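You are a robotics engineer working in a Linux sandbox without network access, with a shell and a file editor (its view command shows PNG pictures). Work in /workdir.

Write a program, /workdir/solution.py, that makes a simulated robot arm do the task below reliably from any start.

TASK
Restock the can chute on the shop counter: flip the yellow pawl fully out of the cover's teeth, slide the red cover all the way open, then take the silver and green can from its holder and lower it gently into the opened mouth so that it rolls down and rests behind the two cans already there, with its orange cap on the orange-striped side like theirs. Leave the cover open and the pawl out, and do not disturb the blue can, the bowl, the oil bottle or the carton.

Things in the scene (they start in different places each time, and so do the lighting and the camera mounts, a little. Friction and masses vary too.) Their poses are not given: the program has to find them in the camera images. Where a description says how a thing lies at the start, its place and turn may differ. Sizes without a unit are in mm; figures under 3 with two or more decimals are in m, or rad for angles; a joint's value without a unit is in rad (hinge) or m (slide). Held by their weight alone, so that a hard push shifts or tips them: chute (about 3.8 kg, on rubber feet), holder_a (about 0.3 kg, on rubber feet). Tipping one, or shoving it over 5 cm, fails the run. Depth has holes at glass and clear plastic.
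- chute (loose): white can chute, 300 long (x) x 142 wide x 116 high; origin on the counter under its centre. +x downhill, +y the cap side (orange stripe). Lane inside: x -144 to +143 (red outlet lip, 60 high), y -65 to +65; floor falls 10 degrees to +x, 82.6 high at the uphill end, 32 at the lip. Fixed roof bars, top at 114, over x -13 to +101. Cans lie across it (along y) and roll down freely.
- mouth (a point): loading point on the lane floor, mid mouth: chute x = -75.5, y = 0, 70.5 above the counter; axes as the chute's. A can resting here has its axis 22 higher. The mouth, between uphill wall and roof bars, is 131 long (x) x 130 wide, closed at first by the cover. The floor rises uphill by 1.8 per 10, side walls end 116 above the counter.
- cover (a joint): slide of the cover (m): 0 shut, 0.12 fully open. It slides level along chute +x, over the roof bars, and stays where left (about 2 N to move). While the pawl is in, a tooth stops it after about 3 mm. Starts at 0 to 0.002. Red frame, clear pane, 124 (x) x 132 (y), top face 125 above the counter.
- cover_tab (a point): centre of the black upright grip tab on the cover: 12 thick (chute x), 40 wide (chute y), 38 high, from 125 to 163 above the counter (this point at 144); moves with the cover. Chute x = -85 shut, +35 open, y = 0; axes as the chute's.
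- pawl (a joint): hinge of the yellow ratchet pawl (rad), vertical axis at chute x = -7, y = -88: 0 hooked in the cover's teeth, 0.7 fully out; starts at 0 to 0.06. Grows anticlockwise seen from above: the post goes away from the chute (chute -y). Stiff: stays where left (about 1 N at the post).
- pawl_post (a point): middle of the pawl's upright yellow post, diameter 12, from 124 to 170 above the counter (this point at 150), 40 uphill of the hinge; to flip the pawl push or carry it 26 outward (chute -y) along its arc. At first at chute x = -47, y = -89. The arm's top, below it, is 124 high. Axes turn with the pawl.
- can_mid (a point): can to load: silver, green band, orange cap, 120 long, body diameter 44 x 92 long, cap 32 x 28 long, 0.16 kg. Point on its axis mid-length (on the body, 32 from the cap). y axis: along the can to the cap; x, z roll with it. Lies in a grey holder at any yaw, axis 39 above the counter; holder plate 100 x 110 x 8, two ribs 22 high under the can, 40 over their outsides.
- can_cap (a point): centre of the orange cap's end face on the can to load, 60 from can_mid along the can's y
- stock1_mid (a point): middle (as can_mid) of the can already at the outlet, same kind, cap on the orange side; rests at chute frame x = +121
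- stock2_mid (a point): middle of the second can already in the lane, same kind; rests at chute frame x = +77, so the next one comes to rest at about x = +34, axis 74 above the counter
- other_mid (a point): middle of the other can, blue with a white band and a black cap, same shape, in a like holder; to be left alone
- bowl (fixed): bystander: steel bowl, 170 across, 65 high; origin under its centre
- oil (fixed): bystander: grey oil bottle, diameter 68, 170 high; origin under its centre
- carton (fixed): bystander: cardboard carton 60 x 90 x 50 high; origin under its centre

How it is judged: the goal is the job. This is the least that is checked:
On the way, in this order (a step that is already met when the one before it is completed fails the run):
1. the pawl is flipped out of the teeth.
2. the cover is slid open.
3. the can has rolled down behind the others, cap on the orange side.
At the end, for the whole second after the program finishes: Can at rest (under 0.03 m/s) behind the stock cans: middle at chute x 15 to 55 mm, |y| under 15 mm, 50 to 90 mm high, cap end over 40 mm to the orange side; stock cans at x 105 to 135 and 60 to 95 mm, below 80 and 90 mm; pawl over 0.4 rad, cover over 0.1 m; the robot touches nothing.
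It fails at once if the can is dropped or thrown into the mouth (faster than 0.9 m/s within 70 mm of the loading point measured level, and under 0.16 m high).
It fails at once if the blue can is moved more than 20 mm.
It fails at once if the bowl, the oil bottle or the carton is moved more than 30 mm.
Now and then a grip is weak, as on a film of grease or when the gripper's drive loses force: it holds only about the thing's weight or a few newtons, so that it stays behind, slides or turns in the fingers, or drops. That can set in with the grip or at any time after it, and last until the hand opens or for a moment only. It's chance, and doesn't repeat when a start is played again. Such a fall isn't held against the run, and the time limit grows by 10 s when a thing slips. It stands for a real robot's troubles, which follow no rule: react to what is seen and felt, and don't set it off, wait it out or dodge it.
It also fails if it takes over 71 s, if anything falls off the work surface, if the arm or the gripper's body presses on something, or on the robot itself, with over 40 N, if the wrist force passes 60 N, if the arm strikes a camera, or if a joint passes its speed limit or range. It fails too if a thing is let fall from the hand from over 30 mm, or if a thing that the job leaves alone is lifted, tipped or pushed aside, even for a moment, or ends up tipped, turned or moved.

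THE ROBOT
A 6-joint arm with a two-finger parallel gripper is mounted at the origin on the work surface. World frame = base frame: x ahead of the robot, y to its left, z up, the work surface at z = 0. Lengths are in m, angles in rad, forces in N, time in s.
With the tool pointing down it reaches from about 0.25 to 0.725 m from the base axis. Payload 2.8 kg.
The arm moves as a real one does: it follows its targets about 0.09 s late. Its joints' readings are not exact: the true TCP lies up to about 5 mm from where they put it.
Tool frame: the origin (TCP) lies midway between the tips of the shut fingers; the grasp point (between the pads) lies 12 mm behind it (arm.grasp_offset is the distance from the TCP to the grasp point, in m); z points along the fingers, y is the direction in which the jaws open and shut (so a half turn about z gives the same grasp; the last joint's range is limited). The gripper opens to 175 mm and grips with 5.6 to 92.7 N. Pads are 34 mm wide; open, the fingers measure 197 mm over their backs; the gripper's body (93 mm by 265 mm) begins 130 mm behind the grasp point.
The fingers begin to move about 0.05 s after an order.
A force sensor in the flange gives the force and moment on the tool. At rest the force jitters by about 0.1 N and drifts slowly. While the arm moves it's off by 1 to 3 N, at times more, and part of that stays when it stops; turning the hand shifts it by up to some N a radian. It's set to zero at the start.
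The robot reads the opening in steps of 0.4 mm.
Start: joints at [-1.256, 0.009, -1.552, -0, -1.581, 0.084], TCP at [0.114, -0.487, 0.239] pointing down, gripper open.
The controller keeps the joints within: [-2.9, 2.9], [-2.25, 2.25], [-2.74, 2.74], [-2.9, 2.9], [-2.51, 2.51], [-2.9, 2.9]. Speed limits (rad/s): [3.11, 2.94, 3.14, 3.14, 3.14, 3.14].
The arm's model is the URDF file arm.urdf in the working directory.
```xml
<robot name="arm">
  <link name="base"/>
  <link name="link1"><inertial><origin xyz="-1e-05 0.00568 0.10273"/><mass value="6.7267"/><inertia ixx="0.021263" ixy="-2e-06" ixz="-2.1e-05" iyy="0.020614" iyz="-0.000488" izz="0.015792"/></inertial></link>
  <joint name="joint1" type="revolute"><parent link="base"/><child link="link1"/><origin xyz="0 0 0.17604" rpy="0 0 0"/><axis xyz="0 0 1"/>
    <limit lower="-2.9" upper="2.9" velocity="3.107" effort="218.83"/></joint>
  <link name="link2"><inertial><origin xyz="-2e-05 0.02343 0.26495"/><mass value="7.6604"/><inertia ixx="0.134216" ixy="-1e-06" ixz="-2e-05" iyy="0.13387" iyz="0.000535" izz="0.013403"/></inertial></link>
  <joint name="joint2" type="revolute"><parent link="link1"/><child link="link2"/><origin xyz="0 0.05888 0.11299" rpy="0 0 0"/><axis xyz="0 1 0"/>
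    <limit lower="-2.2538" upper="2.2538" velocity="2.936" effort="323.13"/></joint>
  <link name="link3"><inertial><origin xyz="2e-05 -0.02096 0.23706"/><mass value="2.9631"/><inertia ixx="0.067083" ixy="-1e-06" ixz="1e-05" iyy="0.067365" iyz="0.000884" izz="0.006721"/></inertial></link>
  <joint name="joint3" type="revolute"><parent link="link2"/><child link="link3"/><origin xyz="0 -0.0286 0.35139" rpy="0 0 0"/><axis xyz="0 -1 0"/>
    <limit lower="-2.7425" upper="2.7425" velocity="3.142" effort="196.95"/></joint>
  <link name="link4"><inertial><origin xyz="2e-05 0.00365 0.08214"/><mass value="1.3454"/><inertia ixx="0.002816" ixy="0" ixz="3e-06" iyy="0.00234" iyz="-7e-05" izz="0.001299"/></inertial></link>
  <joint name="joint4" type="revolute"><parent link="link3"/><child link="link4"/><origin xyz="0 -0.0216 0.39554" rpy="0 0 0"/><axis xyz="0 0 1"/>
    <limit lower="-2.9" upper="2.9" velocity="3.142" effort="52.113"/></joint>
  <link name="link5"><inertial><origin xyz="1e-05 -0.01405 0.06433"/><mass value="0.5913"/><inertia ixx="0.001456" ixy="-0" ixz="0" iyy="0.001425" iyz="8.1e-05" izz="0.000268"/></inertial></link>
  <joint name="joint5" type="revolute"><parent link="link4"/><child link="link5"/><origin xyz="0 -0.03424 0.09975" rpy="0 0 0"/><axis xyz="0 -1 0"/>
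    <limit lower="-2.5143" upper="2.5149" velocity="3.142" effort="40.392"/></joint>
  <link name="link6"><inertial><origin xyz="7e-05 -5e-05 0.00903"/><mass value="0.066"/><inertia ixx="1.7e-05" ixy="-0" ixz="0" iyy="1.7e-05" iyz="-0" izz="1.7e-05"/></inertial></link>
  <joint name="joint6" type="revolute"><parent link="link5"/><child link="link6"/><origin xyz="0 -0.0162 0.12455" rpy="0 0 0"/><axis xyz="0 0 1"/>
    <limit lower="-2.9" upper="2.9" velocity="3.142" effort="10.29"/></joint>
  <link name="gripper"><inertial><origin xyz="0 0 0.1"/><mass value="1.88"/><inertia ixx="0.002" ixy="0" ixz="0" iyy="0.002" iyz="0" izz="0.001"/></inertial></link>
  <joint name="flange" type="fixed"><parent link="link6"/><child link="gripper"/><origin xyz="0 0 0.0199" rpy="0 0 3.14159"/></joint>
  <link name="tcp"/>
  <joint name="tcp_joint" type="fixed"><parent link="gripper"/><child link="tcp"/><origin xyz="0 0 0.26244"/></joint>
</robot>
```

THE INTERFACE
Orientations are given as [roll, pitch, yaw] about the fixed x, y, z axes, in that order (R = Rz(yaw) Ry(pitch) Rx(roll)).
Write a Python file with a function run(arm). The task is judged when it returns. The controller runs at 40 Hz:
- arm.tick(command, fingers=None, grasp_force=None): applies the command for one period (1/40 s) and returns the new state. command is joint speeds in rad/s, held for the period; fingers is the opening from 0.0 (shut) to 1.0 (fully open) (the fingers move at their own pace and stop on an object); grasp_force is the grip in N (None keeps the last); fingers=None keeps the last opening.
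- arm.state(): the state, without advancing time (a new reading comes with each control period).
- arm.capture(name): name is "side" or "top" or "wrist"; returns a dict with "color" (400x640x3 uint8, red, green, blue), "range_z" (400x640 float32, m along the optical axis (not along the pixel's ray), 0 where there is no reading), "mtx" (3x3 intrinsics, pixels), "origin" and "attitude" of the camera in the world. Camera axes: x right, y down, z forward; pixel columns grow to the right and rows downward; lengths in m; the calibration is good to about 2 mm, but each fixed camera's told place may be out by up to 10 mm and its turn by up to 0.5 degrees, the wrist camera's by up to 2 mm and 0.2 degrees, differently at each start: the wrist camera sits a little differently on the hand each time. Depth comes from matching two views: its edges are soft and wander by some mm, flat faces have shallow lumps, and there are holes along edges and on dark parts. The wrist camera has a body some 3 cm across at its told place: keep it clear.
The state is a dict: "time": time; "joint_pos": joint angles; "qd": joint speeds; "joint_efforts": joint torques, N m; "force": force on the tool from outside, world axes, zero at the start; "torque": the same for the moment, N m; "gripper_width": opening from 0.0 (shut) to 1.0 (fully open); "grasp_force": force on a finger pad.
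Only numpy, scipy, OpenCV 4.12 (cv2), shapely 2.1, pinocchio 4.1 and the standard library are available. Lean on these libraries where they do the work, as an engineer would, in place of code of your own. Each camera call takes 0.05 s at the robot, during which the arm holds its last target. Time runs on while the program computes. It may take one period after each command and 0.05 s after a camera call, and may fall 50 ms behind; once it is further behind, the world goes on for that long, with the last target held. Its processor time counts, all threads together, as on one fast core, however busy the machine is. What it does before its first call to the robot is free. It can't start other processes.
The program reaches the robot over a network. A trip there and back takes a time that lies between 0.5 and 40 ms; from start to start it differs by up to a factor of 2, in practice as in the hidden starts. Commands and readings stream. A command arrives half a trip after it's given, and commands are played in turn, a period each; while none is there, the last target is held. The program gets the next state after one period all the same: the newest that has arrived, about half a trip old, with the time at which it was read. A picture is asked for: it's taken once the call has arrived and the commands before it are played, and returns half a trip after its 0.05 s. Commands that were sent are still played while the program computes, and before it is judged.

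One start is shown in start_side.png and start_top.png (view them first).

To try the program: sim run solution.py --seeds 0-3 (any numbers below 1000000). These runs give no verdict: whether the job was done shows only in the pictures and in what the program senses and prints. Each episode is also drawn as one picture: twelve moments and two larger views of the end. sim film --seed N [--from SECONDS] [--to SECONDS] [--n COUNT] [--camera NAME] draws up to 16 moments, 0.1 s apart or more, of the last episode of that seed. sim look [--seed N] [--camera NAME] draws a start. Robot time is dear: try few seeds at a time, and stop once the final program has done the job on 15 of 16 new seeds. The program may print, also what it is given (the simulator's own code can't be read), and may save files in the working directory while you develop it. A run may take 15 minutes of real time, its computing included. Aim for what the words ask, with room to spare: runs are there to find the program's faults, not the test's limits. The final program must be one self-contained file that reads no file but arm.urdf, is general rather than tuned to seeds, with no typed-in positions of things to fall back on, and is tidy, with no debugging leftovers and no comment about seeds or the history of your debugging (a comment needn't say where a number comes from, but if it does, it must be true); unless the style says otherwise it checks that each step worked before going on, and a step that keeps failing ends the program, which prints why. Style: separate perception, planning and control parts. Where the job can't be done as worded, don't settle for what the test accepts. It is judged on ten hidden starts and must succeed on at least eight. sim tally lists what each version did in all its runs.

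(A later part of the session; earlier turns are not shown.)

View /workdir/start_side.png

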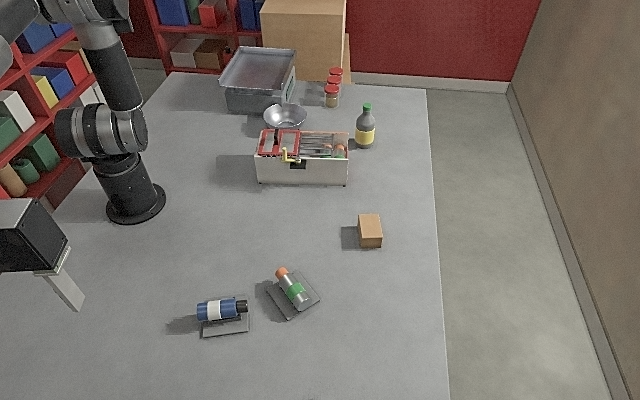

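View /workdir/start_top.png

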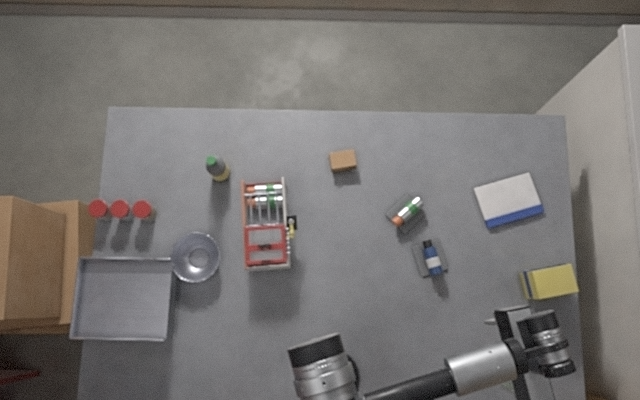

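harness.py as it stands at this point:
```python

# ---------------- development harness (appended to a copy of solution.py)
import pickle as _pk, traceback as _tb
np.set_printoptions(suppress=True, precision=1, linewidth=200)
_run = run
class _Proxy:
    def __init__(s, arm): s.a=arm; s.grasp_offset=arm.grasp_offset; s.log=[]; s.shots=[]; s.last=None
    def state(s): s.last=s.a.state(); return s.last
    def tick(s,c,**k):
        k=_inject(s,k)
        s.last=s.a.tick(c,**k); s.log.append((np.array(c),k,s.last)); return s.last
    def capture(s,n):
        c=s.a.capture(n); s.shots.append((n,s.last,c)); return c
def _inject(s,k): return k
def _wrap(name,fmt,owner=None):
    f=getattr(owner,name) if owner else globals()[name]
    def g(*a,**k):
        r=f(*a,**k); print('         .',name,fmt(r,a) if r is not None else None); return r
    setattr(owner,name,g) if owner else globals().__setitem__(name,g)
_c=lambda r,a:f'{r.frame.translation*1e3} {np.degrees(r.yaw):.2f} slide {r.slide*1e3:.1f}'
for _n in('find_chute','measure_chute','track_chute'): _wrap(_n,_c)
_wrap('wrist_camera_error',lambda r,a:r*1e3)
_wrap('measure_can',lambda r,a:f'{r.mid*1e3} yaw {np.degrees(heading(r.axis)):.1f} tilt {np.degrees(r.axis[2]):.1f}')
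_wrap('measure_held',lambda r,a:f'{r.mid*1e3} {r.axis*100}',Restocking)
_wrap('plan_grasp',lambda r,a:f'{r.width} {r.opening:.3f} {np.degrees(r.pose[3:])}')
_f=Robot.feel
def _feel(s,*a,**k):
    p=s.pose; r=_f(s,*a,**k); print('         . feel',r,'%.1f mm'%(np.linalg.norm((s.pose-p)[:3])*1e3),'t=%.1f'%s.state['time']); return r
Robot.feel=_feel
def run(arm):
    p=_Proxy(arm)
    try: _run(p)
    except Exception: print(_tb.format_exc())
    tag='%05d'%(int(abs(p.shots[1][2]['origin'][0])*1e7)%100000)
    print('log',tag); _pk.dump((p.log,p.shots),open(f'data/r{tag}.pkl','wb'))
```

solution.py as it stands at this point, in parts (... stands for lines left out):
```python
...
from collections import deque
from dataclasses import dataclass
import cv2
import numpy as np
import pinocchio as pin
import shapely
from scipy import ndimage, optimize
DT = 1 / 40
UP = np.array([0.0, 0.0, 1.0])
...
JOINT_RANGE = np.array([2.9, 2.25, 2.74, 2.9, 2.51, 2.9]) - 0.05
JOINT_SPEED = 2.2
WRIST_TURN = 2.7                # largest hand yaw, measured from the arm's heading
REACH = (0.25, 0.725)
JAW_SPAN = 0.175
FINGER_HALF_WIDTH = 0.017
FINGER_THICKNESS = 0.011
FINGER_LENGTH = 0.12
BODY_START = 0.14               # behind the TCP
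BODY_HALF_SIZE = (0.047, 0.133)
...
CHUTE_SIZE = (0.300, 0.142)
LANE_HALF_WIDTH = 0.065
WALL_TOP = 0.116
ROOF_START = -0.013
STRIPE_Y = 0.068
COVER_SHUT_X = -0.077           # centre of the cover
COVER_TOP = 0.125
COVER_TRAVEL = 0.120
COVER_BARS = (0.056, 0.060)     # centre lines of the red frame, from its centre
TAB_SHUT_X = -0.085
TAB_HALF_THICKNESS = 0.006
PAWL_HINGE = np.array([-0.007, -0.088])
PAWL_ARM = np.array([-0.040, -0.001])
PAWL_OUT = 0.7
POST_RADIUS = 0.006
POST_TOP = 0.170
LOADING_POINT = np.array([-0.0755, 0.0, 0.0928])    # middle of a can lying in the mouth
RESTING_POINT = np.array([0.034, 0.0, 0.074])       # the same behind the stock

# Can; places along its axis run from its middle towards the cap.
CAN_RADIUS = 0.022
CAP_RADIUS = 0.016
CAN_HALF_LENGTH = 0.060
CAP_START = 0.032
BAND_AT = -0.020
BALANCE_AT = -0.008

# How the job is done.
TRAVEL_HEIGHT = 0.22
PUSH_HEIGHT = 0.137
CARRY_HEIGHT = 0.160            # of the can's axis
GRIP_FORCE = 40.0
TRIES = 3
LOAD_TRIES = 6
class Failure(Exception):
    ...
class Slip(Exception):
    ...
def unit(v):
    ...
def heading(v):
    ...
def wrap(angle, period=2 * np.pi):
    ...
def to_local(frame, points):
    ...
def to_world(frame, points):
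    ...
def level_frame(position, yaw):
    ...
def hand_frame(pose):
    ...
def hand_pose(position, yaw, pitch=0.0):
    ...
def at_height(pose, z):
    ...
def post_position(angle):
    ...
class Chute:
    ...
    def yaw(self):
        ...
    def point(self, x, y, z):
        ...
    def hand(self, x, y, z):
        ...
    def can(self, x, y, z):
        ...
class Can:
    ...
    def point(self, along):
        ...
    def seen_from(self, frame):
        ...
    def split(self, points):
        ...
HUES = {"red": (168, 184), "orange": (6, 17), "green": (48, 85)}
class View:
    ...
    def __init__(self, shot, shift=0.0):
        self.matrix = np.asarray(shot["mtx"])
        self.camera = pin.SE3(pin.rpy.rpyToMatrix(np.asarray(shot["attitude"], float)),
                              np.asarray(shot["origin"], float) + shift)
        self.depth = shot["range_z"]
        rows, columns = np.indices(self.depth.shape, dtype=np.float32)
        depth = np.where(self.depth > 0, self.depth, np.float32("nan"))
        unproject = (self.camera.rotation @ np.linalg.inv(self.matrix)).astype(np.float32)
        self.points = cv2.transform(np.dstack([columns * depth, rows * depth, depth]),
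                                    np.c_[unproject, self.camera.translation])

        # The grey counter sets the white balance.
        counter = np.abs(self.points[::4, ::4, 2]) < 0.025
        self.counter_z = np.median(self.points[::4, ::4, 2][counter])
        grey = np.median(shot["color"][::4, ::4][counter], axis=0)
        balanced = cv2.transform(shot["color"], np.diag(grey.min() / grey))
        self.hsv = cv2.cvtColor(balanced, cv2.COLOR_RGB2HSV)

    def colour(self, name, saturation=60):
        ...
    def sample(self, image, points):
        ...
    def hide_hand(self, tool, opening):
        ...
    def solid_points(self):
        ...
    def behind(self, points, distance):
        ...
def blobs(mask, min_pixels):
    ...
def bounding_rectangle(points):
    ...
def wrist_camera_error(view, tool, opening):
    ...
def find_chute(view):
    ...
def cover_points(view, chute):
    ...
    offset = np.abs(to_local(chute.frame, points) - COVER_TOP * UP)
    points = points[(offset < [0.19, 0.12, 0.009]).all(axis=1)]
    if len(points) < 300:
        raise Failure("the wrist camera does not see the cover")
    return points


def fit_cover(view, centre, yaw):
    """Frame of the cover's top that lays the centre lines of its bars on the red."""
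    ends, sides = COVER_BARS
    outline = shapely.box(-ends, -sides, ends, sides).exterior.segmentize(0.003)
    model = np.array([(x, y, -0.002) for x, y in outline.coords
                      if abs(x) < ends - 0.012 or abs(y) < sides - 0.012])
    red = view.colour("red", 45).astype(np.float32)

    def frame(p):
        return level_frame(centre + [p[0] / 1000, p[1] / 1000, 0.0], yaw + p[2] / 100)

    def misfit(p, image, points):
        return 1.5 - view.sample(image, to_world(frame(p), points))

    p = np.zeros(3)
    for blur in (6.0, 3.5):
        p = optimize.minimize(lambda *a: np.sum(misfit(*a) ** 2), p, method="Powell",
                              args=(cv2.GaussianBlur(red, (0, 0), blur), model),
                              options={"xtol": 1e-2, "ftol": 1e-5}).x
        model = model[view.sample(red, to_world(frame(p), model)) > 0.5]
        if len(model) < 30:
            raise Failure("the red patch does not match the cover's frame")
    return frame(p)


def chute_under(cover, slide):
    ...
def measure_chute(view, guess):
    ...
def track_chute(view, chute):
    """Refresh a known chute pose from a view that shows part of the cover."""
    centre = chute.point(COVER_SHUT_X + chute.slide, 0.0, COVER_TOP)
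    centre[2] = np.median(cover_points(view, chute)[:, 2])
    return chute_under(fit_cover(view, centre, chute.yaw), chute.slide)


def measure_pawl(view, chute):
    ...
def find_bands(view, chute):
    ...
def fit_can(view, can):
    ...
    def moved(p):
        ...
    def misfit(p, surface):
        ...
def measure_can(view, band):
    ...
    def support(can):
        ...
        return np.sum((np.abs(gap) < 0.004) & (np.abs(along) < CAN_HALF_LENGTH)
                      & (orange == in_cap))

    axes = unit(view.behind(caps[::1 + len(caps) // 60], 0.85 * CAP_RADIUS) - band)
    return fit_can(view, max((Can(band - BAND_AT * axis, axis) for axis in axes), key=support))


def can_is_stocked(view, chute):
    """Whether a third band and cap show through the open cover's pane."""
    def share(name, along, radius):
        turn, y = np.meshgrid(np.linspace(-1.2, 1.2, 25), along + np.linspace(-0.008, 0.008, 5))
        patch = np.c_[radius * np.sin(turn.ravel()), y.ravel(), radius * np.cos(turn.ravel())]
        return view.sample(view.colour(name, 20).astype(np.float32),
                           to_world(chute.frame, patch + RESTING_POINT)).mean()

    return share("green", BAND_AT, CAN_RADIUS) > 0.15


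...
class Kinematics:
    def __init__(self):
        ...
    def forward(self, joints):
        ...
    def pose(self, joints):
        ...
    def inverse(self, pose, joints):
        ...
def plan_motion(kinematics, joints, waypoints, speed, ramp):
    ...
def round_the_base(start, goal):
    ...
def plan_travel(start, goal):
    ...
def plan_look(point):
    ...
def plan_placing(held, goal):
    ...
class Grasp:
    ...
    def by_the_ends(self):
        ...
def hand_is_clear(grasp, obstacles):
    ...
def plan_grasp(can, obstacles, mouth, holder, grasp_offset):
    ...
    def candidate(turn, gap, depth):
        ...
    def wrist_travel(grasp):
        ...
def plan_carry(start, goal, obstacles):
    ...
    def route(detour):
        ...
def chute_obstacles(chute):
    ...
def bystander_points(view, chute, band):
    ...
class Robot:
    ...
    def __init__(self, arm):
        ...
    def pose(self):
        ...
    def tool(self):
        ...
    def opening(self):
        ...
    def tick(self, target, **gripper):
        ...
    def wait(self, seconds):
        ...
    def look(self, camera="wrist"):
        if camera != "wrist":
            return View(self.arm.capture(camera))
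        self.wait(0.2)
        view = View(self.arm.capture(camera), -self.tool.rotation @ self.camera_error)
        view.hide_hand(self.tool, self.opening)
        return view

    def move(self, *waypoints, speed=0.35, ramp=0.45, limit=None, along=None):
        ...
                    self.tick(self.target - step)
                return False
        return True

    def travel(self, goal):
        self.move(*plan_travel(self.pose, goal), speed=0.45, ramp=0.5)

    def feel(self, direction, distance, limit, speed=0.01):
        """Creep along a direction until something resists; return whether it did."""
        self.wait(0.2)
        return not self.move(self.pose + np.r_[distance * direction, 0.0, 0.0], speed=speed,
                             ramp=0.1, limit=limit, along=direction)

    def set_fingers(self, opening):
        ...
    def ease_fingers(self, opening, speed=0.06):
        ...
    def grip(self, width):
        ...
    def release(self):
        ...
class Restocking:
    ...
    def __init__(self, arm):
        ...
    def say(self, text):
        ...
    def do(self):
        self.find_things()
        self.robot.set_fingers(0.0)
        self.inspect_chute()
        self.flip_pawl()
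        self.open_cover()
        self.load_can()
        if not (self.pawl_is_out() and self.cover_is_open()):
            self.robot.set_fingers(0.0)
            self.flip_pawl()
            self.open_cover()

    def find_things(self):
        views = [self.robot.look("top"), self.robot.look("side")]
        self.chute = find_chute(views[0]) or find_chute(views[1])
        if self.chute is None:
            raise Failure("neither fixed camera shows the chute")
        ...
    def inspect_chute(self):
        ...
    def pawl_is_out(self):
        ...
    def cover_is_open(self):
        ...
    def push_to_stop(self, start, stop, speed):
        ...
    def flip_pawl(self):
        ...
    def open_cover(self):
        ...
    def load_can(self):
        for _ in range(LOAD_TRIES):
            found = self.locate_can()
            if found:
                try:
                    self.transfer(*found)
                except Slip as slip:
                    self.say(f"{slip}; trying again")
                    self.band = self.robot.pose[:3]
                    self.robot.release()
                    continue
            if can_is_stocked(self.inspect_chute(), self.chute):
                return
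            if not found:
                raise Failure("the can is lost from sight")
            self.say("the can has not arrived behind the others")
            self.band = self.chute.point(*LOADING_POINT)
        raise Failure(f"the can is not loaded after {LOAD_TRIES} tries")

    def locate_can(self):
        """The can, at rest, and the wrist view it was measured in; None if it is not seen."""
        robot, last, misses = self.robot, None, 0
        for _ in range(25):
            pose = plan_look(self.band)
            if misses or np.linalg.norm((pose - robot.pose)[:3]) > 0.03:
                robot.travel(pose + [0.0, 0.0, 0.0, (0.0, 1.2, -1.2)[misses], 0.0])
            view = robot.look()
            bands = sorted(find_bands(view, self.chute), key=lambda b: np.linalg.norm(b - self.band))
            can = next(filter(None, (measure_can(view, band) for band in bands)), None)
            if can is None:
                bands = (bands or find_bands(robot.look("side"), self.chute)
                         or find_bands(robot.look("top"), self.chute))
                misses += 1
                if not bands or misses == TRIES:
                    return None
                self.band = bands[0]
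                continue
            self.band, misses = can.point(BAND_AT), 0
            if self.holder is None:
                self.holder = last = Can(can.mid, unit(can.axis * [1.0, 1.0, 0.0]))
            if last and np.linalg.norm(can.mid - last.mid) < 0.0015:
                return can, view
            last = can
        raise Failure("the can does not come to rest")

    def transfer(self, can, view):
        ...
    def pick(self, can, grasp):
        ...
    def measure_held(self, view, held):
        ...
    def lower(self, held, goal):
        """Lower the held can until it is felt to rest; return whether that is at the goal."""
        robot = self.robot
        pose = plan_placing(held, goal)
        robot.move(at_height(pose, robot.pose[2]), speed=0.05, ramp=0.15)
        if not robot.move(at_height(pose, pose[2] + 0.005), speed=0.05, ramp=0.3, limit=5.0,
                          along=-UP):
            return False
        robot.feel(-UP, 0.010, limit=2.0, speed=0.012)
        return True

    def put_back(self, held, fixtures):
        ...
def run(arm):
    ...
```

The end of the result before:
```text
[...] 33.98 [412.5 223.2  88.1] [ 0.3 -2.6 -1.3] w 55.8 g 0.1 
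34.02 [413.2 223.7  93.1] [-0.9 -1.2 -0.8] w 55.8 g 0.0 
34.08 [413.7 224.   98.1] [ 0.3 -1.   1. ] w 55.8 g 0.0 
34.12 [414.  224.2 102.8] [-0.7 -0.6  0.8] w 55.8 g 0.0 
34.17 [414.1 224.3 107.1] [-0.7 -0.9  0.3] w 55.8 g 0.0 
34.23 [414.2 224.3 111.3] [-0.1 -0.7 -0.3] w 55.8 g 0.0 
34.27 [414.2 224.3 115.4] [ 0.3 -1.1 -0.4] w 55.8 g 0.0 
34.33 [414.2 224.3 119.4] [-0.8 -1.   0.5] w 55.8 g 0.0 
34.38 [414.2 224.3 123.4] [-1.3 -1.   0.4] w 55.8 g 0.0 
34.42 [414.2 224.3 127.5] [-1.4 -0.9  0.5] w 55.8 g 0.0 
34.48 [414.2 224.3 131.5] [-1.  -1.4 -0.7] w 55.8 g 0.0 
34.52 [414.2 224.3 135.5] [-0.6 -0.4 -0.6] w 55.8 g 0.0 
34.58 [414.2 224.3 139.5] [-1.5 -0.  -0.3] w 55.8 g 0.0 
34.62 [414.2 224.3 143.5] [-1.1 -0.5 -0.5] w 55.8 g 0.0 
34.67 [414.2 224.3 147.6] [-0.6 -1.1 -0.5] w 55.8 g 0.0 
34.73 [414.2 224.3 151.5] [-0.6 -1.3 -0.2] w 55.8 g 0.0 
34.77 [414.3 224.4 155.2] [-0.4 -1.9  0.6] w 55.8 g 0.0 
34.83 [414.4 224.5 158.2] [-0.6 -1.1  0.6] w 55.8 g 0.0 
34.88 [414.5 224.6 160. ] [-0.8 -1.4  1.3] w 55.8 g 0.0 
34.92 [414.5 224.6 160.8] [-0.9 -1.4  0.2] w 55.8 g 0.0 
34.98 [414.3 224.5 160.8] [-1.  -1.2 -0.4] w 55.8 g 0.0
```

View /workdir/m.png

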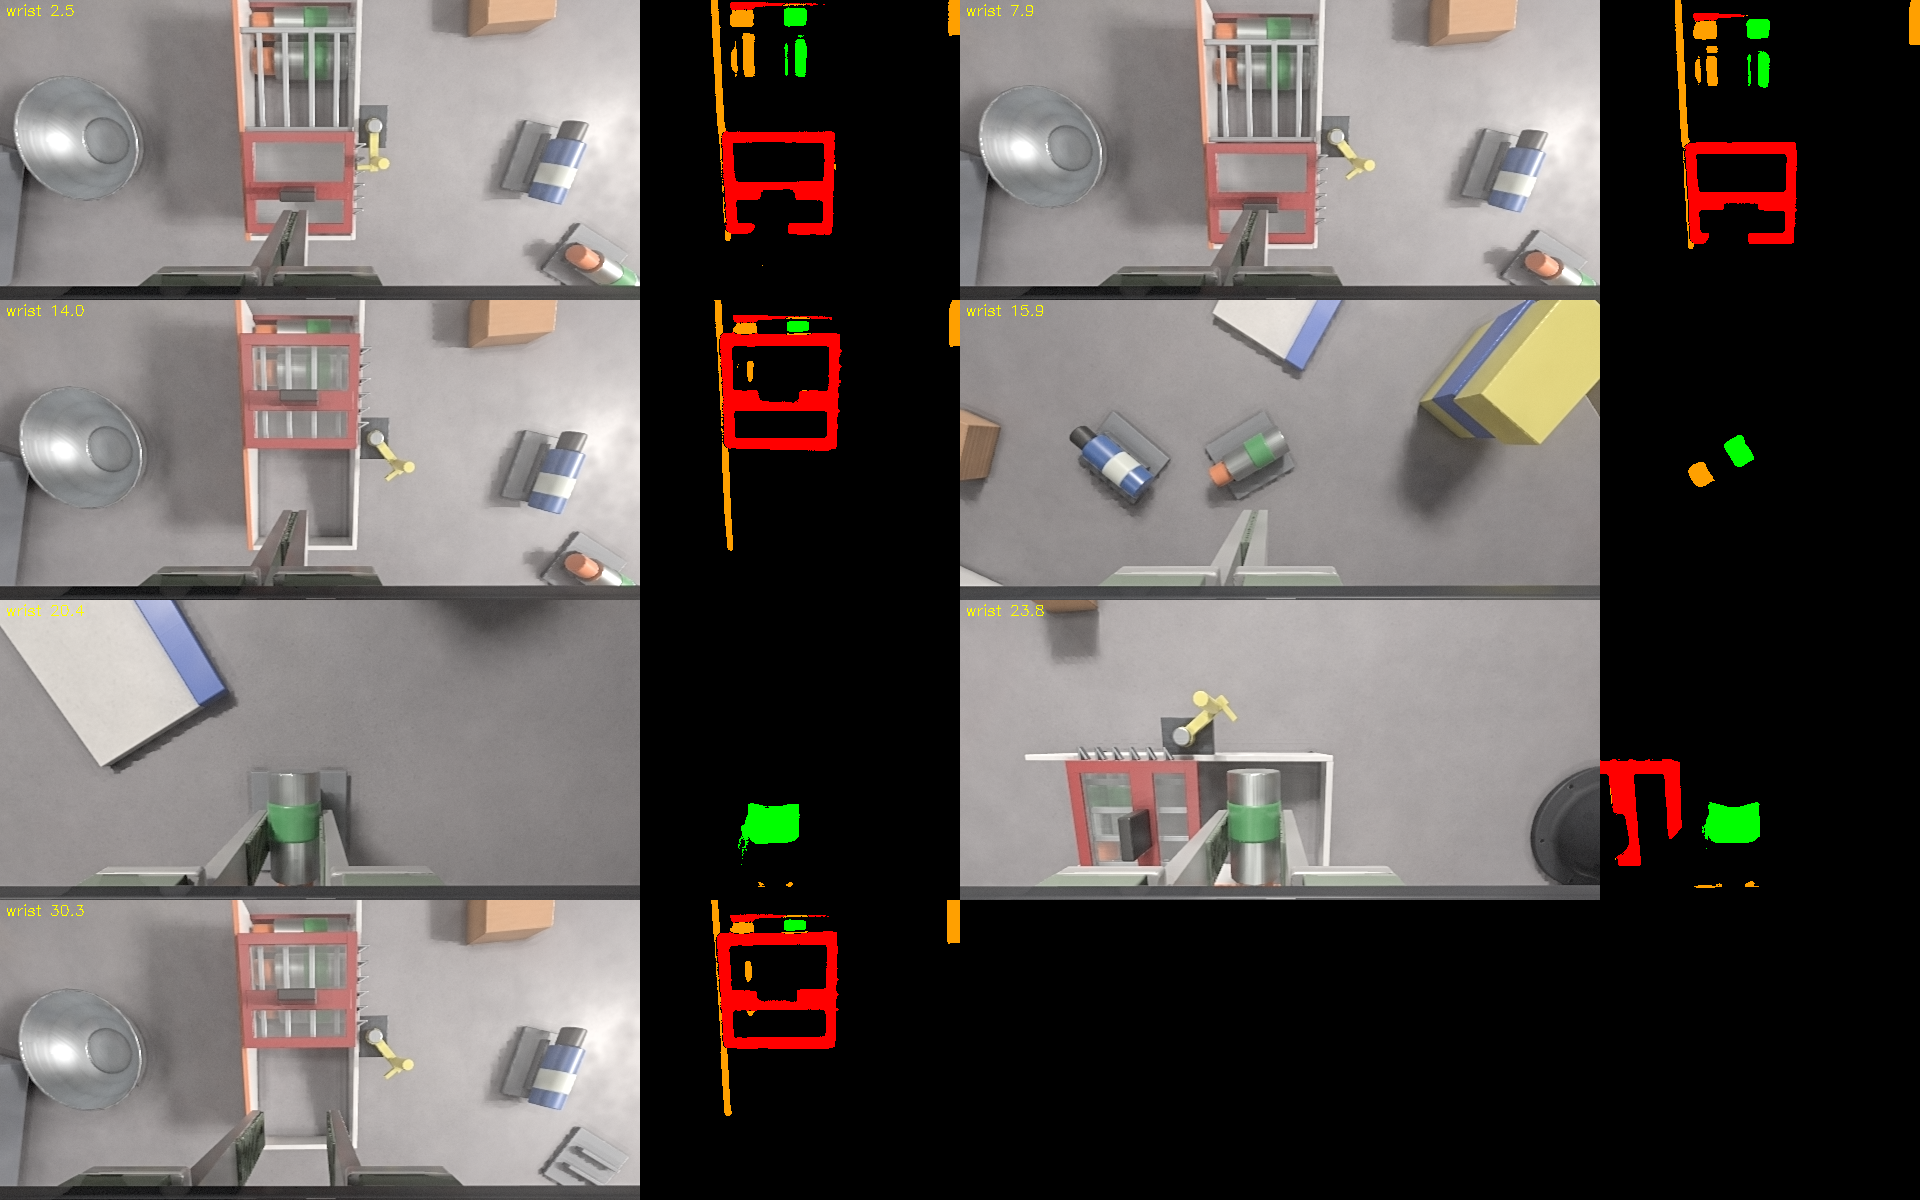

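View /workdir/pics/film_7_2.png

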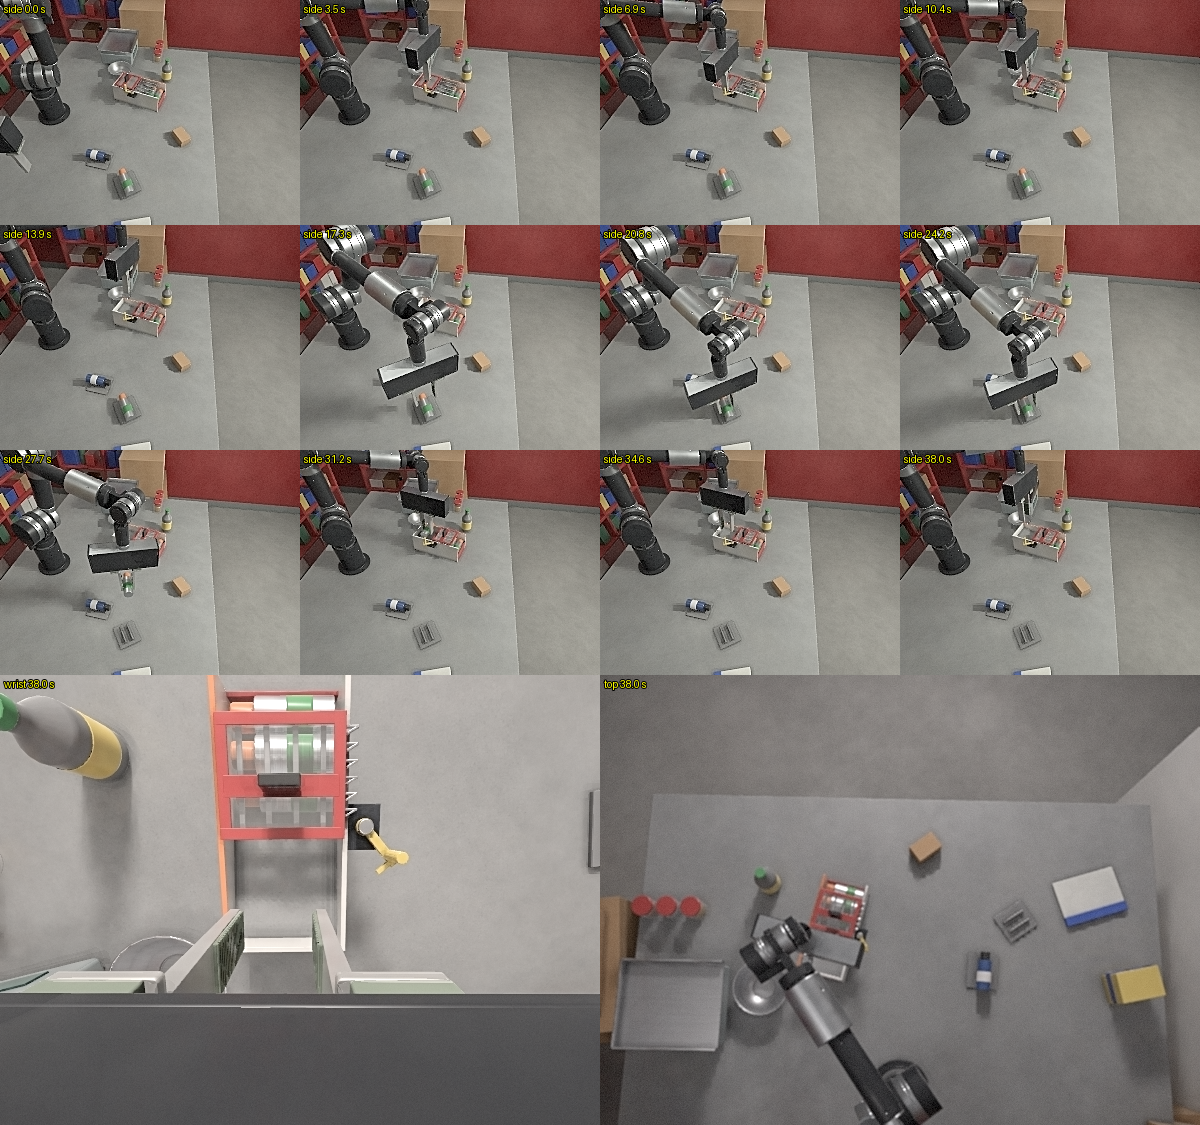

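```bash
cd /workdir; python3 - <<'E'
s=open('solution.py').read()
def rep(a,b):
    global s
    assert s.count(a)==1,a
    s=s.replace(a,b)
rep('''def fit_cover(view, centre, yaw):''','''def fit_cover(view, centre, yaw, keep_yaw=False):''')
rep('''        return level_frame(centre + [p[0] / 1000, p[1] / 1000, 0.0], yaw + p[2] / 100)''',
'''        return level_frame(centre + np.r_[p[:2] / 1000, 0.0], yaw if keep_yaw else yaw + p[2] / 100)''')
rep("    p = np.zeros(3)\n    for blur","    p = np.zeros(2 if keep_yaw else 3)\n    for blur")
rep("fit_cover(view, centre, chute.yaw), chute.slide)","fit_cover(view, centre, chute.yaw, keep_yaw=True), chute.slide)")
rep('''        balanced = cv2.transform(shot["color"], np.diag(grey.min() / grey))
        self.hsv = cv2.cvtColor(balanced, cv2.COLOR_RGB2HSV)''','''        self.rgb = cv2.transform(shot["color"], np.diag(grey.min() / grey))
        self.hsv = cv2.cvtColor(self.rgb, cv2.COLOR_RGB2HSV)''')
a=s.index("def can_is_stocked");b=s.index("# ====",a)
s=s[:a]+'''def stocked_tints(view, chute):
    """How green the band's place is, and how orange the cap's, behind the stock cans.

    The pane washes colours out, so both are measured against the place of the bare body.
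    """
    red, green, _ = cv2.split(view.rgb.astype(np.float32) + 1.0)
    redness = np.log(red / green)

    def tint(along, radius):
        turn, y = np.meshgrid(np.linspace(-1.3, -0.5, 9), along + np.linspace(-0.01, 0.01, 15))
        patch = np.c_[radius * np.sin(turn.ravel()), y.ravel(), radius * np.cos(turn.ravel())]
        return view.sample(redness, to_world(chute.frame, patch + RESTING_POINT)).mean()

    body = tint(CAP_START / 2, CAN_RADIUS)
    return body - tint(BAND_AT, CAN_RADIUS), tint(CAP_AT, CAP_RADIUS) - body


'''+s[b:]
rep("BAND_AT = -0.020","CAP_AT = 0.046\nBAND_AT = -0.020")
rep('''        self.robot.set_fingers(0.0)
        self.inspect_chute()
        self.flip_pawl()
        self.open_cover()
        self.load_can()
        if not (self.pawl_is_out() and self.cover_is_open()):
            self.robot.set_fingers(0.0)
            self.flip_pawl()
            self.open_cover()
''','''        self.open_chute()
        self.load_can()
        self.open_chute()           # only looks, unless loading has moved something

    def open_chute(self):
        self.robot.set_fingers(0.0)
        self.inspect_chute()
        self.flip_pawl()
        self.open_cover()
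''')
rep('''mm")
        return view
''','''mm")
''')
rep("if can_is_stocked(self.inspect_chute(), self.chute):","if self.can_is_stocked():")
rep('''    def locate_can(self):''','''    def can_is_stocked(self):
        """Look from uphill through the cover's pane for a third band and cap."""
        self.robot.travel(self.chute.hand(-0.18, 0.0, TRAVEL_HEIGHT - 0.03))
        return min(stocked_tints(self.robot.look(), self.chute)) > 0.012

    def locate_can(self):''')
rep("pose[2] + 0.005), speed","pose[2] + 0.004), speed")
rep("robot.feel(-UP, 0.010, limit=2.0, speed=0.012)","robot.feel(-UP, 0.009, limit=2.0, speed=0.007)")
rep("limit, speed=0.01)","limit, speed=0.008)")
open('solution.py','w').write(s)
s=open('harness.py').read()
rep("_f=Robot.feel","""_wrap('stocked_tints',lambda r,a:np.array(r)*100)
_rel=Robot.release
def _release(s): s.arm.capture('wrist'); _rel(s)
Robot.release=_release
_f=Robot.feel""")
rep("    print('log',tag);","""    g=[(round(s['time'],1),round(s['grasp_force'],1)) for c,k,s in p.log if 40<s['gripper_width']*175<44.3 and s['grasp_force']<30 and not k]
    if len(g)>4: print('WEAK',g[0],g[len(g)//2],g[-1],len(g))
    print('log',tag);""")
open('harness.py','w').write(s)
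E
cat solution.py harness.py > dev.py; time sim run dev.py --seeds 3-8
```

```text
seed 3: ran (34.61 s)
  peaks (forces smoothed over 0.04 s; joint_speed as a share of its limit): {'wrist_N': 11.47, 'joint_speed': 0.6}
  printed:
             . wrist_camera_error [ 0.  -0.1  0. ]
             . find_chute [477.5 164.4   0. ] 4.64 slide 0.0
             . measure_chute [479.1 195.    0.2] 5.15 slide 2.5
      2.5 s  pawl at 0.04 rad, cover at 2 mm
             . feel True 5.9 mm t=6.5
             . measure_chute [480.  195.9  -0. ] 6.18 slide 0.5
      8.0 s  pawl at 0.67 rad, cover at 0 mm
             . feel True 3.9 mm t=12.7
             . measure_chute [478.3 195.    0.5] 5.23 slide 122.0
     14.2 s  pawl at 0.71 rad, cover at 122 mm
             . measure_can [ 422.5 -408.4   38.8] yaw -126.2 tilt -0.6
             . plan_grasp 0.044 0.074 [-126.2    0.6]
             . measure_held [  9.7   0.  -11.6] [100.   -0.   -0.2]
             . track_chute [478.  196.6   0.6] 5.23 slide 122.0
             . measure_held [  9.5   0.  -11.6] [100.    0.   -0.4]
             . feel True 5.2 mm t=28.3
             . stocked_tints [6.4 8.3]
             . measure_chute [479.  194.9   0.4] 5.29 slide 121.5
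     33.2 s  pawl at 0.71 rad, cover at 121 mm
     33.2 s  done: the can rests behind the others, the cover is open, the pawl is out
    log 59797
seed 4: ran (40.34 s)
  peaks (forces smoothed over 0.04 s; joint_speed as a share of its limit): {'wrist_N': 11.52, 'joint_speed': 0.6}
  printed:
             . wrist_camera_error [ 0.4 -0.1  0. ]
             . find_chute [563.5  86.8   0. ] -15.16 slide 0.0
             . measure_chute [573.8 102.7  -1.8] -13.19 slide 2.0
      2.5 s  pawl at -0.01 rad, cover at 2 mm
             . feel True 6.3 mm t=6.7
             . measure_chute [573.7 102.7  -1.9] -13.06 slide 1.0
      8.2 s  pawl at 0.67 rad, cover at 1 mm
             . feel True 4.3 mm t=13.0
             . measure_chute [573.9 102.5  -1.6] -13.54 slide 120.0
     14.5 s  pawl at 0.70 rad, cover at 120 mm
             . measure_can [ 537.2 -217.2   37.2] yaw 61.0 tilt 0.2
             . plan_grasp 0.044 0.074 [-119.     0.2]
     20.2 s  poor grip (44 mm, 8 N); trying again
             . measure_can [ 538.5 -217.8   37.2] yaw 61.2 tilt 0.2
             . measure_can [ 538.5 -217.9   37.1] yaw 61.3 tilt 0.3
             . plan_grasp 0.044 0.074 [61.3 -0.3]
             . measure_held [  7.   -0.  -11.2] [100.   -0.    1.3]
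             . track_chute [574.2 102.   -1.2] -13.54 slide 120.0
             . measure_held [  6.2   0.  -11.2] [100.    0.    1.2]
             . feel True 5.7 mm t=34.0
             . stocked_tints [6.8 7.2]
             . measure_chute [573.  102.6  -1.5] -13.40 slide 121.0
     38.9 s  pawl at 0.71 rad, cover at 121 mm
     38.9 s  done: the can rests behind the others, the cover is open, the pawl is out
    WEAK (0.9, 0.0) (20.2, 9.2) (38.1, 0.0) 7
    log 09590
seed 5: ran (33.19 s)
  peaks (forces smoothed over 0.04 s; joint_speed as a share of its limit): {'wrist_N': 15.43, 'joint_speed': 0.67}
  printed:
             . wrist_camera_error [1.8 0.5 0. ]
             . find_chute [500.  217.5   0. ] -7.06 slide 0.0
             . measure_chute [501.7 239.    0. ] -5.67 slide 3.5
      2.7 s  pawl at 0.01 rad, cover at 3 mm
             . feel True 6.5 mm t=6.8
             . measure_chute [503.4 239.   -0.1] -5.34 slide 0.5
      8.3 s  pawl at 0.65 rad, cover at 0 mm
             . feel True 4.3 mm t=13.1
             . measure_chute [502.4 238.6   0.3] -5.88 slide 120.5
     14.5 s  pawl at 0.69 rad, cover at 120 mm
             . measure_can [ 487.5 -169.1   39. ] yaw -160.6 tilt -0.4
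             . plan_grasp 0.044 0.074 [19.4 -0.4]
             . measure_held [ -9.4   0.  -10.7] [-100.    -0.    -0.1]
             . track_chute [503.3 236.7  -0.2] -5.88 slide 120.5
             . measure_held [ -9.6  -0.  -10.6] [-100.    -0.     0.1]
             . feel True 5.3 mm t=26.9
             . stocked_tints [5.6 8.8]
             . measure_chute [502.4 238.4   0.3] -5.70 slide 121.0
     31.8 s  pawl at 0.68 rad, cover at 121 mm
     31.8 s  done: the can rests behind the others, the cover is open, the pawl is out
    log 14371
seed 6: ran (32.1 s)
  peaks (forces smoothed over 0.04 s; joint_speed as a share of its limit): {'wrist_N': 11.42, 'joint_speed': 0.62}
  printed:
             . wrist_camera_error [-0.   0.4  0. ]
             . find_chute [532.7  76.8   0. ] -3.57 slide 0.0
             . measure_chute [541.2 100.6   1.4] -2.18 slide 2.5
      2.4 s  pawl at -0.00 rad, cover at 2 mm
             . feel True 6.1 mm t=6.5
             . measure_chute [542.3 100.2   1.3] -2.04 slide -0.0
      8.0 s  pawl at 0.65 rad, cover at -0 mm
             . feel True 3.7 mm t=12.6
             . measure_chute [542.9  99.9   1.7] -2.39 slide 119.0
     14.1 s  pawl at 0.66 rad, cover at 119 mm
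             . measure_can [ 524.  -227.4   40.3] yaw -175.2 tilt -0.2
             . plan_grasp 0.044 0.074 [ 4.8 -0.2]
             . measure_held [ -9.3   0.  -11.2] [-100.    -0.     0.2]
             . track_chute [543.5  98.9   1.7] -2.39 slide 119.0
             . measure_held [ -8.9   0.  -11.1] [-100.    -0.     0.4]
             . feel True 5.7 mm t=25.8
             . stocked_tints [7.4 5.9]
             . measure_chute [541.8 100.    1.8] -2.29 slide 120.0
     30.7 s  pawl at 0.67 rad, cover at 120 mm
     30.7 s  done: the can rests behind the others, the cover is open, the pawl is out
    log 65426
seed 7: ran (34.72 s)
  peaks (forces smoothed over 0.04 s; joint_speed as a share of its limit): {'wrist_N': 13.91, 'joint_speed': 0.61}
  printed:
             . wrist_camera_error [ 0.2 -0.4  0. ]
             . find_chute [523.8 195.1   0. ] -8.30 slide 0.0
             . measure_chute [523.4 215.8   1.3] -7.47 slide 2.0
      2.6 s  pawl at -0.01 rad, cover at 2 mm
             . feel True 5.9 mm t=6.7
             . measure_chute [523.7 215.9   1.2] -7.34 slide -0.0
      8.2 s  pawl at 0.64 rad, cover at -0 mm
             . feel True 4.3 mm t=12.9
             . measure_chute [522.8 215.5   1.4] -7.87 slide 120.0
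     14.4 s  pawl at 0.68 rad, cover at 120 mm
             . measure_can [ 426.6 -330.    40.4] yaw 115.0 tilt -0.5
             . plan_grasp 0.044 0.074 [115.    0.5]
             . measure_held [  8.6  -0.  -10.5] [100.   -0.    0.3]
             . track_chute [523.5 214.7   1.7] -7.87 slide 120.0
             . measure_held [  8.7   0.  -10.6] [100.  -0.  -0.]
             . feel True 5.9 mm t=28.5
             . stocked_tints [7.  7.3]
             . measure_chute [523.6 215.4   1.4] -7.78 slide 119.5
     33.3 s  pawl at 0.68 rad, cover at 119 mm
     33.3 s  done: the can rests behind the others, the cover is open, the pawl is out
    log 56802
seed 8: ran (33.93 s)
  peaks (forces smoothed over 0.04 s; joint_speed as a share of its limit): {'wrist_N': 10.85, 'joint_speed': 0.56}
  printed:
             . wrist_camera_error [-0.5 -0.7  0. ]
             . find_chute [541.4 189.6   0. ] 12.98 slide 0.0
             . measure_chute [544.3 218.7  -0.1] 12.97 slide 2.0
      2.6 s  pawl at 0.04 rad, cover at 2 mm
             . feel True 5.1 mm t=6.5
             . measure_chute [544.8 219.6  -0.2] 13.85 slide -0.0
      8.0 s  pawl at 0.65 rad, cover at -0 mm
             . feel True 3.7 mm t=12.7
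             . measure_chute [543.9 218.3   0.4] 12.91 slide 121.0
     14.2 s  pawl at 0.67 rad, cover at 121 mm
             . measure_can [ 402.1 -401.6   38.6] yaw 59.8 tilt -0.2
             . plan_grasp 0.044 0.074 [-120.2   -0.2]
             . measure_held [ -7.3   0.  -11.6] [-100.     0.    -0.5]
             . track_chute [544.5 217.1   0. ] 12.91 slide 121.0
             . measure_held [ -7.7   0.  -11.6] [-100.    -0.    -0.7]
             . feel True 5.2 mm t=27.6
             . stocked_tints [5.9 8.7]
             . measure_chute [543.8 218.1   0.4] 13.08 slide 121.0
     32.5 s  pawl at 0.67 rad, cover at 121 mm
     32.5 s  done: the can rests behind the others, the cover is open, the pawl is out
    WEAK (0.9, 0.0) (24.8, 28.6) (31.7, 0.0) 232
    log 08953
seed 3 drawn, picture: /workdir/pics/film_13_3.png
seed 4 drawn, picture: /workdir/pics/film_13_4.png
seed 5 drawn, picture: /workdir/pics/film_13_5.png
seed 6 drawn, picture: /workdir/pics/film_13_6.png
seed 7 drawn, picture: /workdir/pics/film_13_7.png
seed 8 drawn, picture: /workdir/pics/film_13_8.png
6 run

real	0m49.489s
user	0m0.013s
sys	0m0.013s
```

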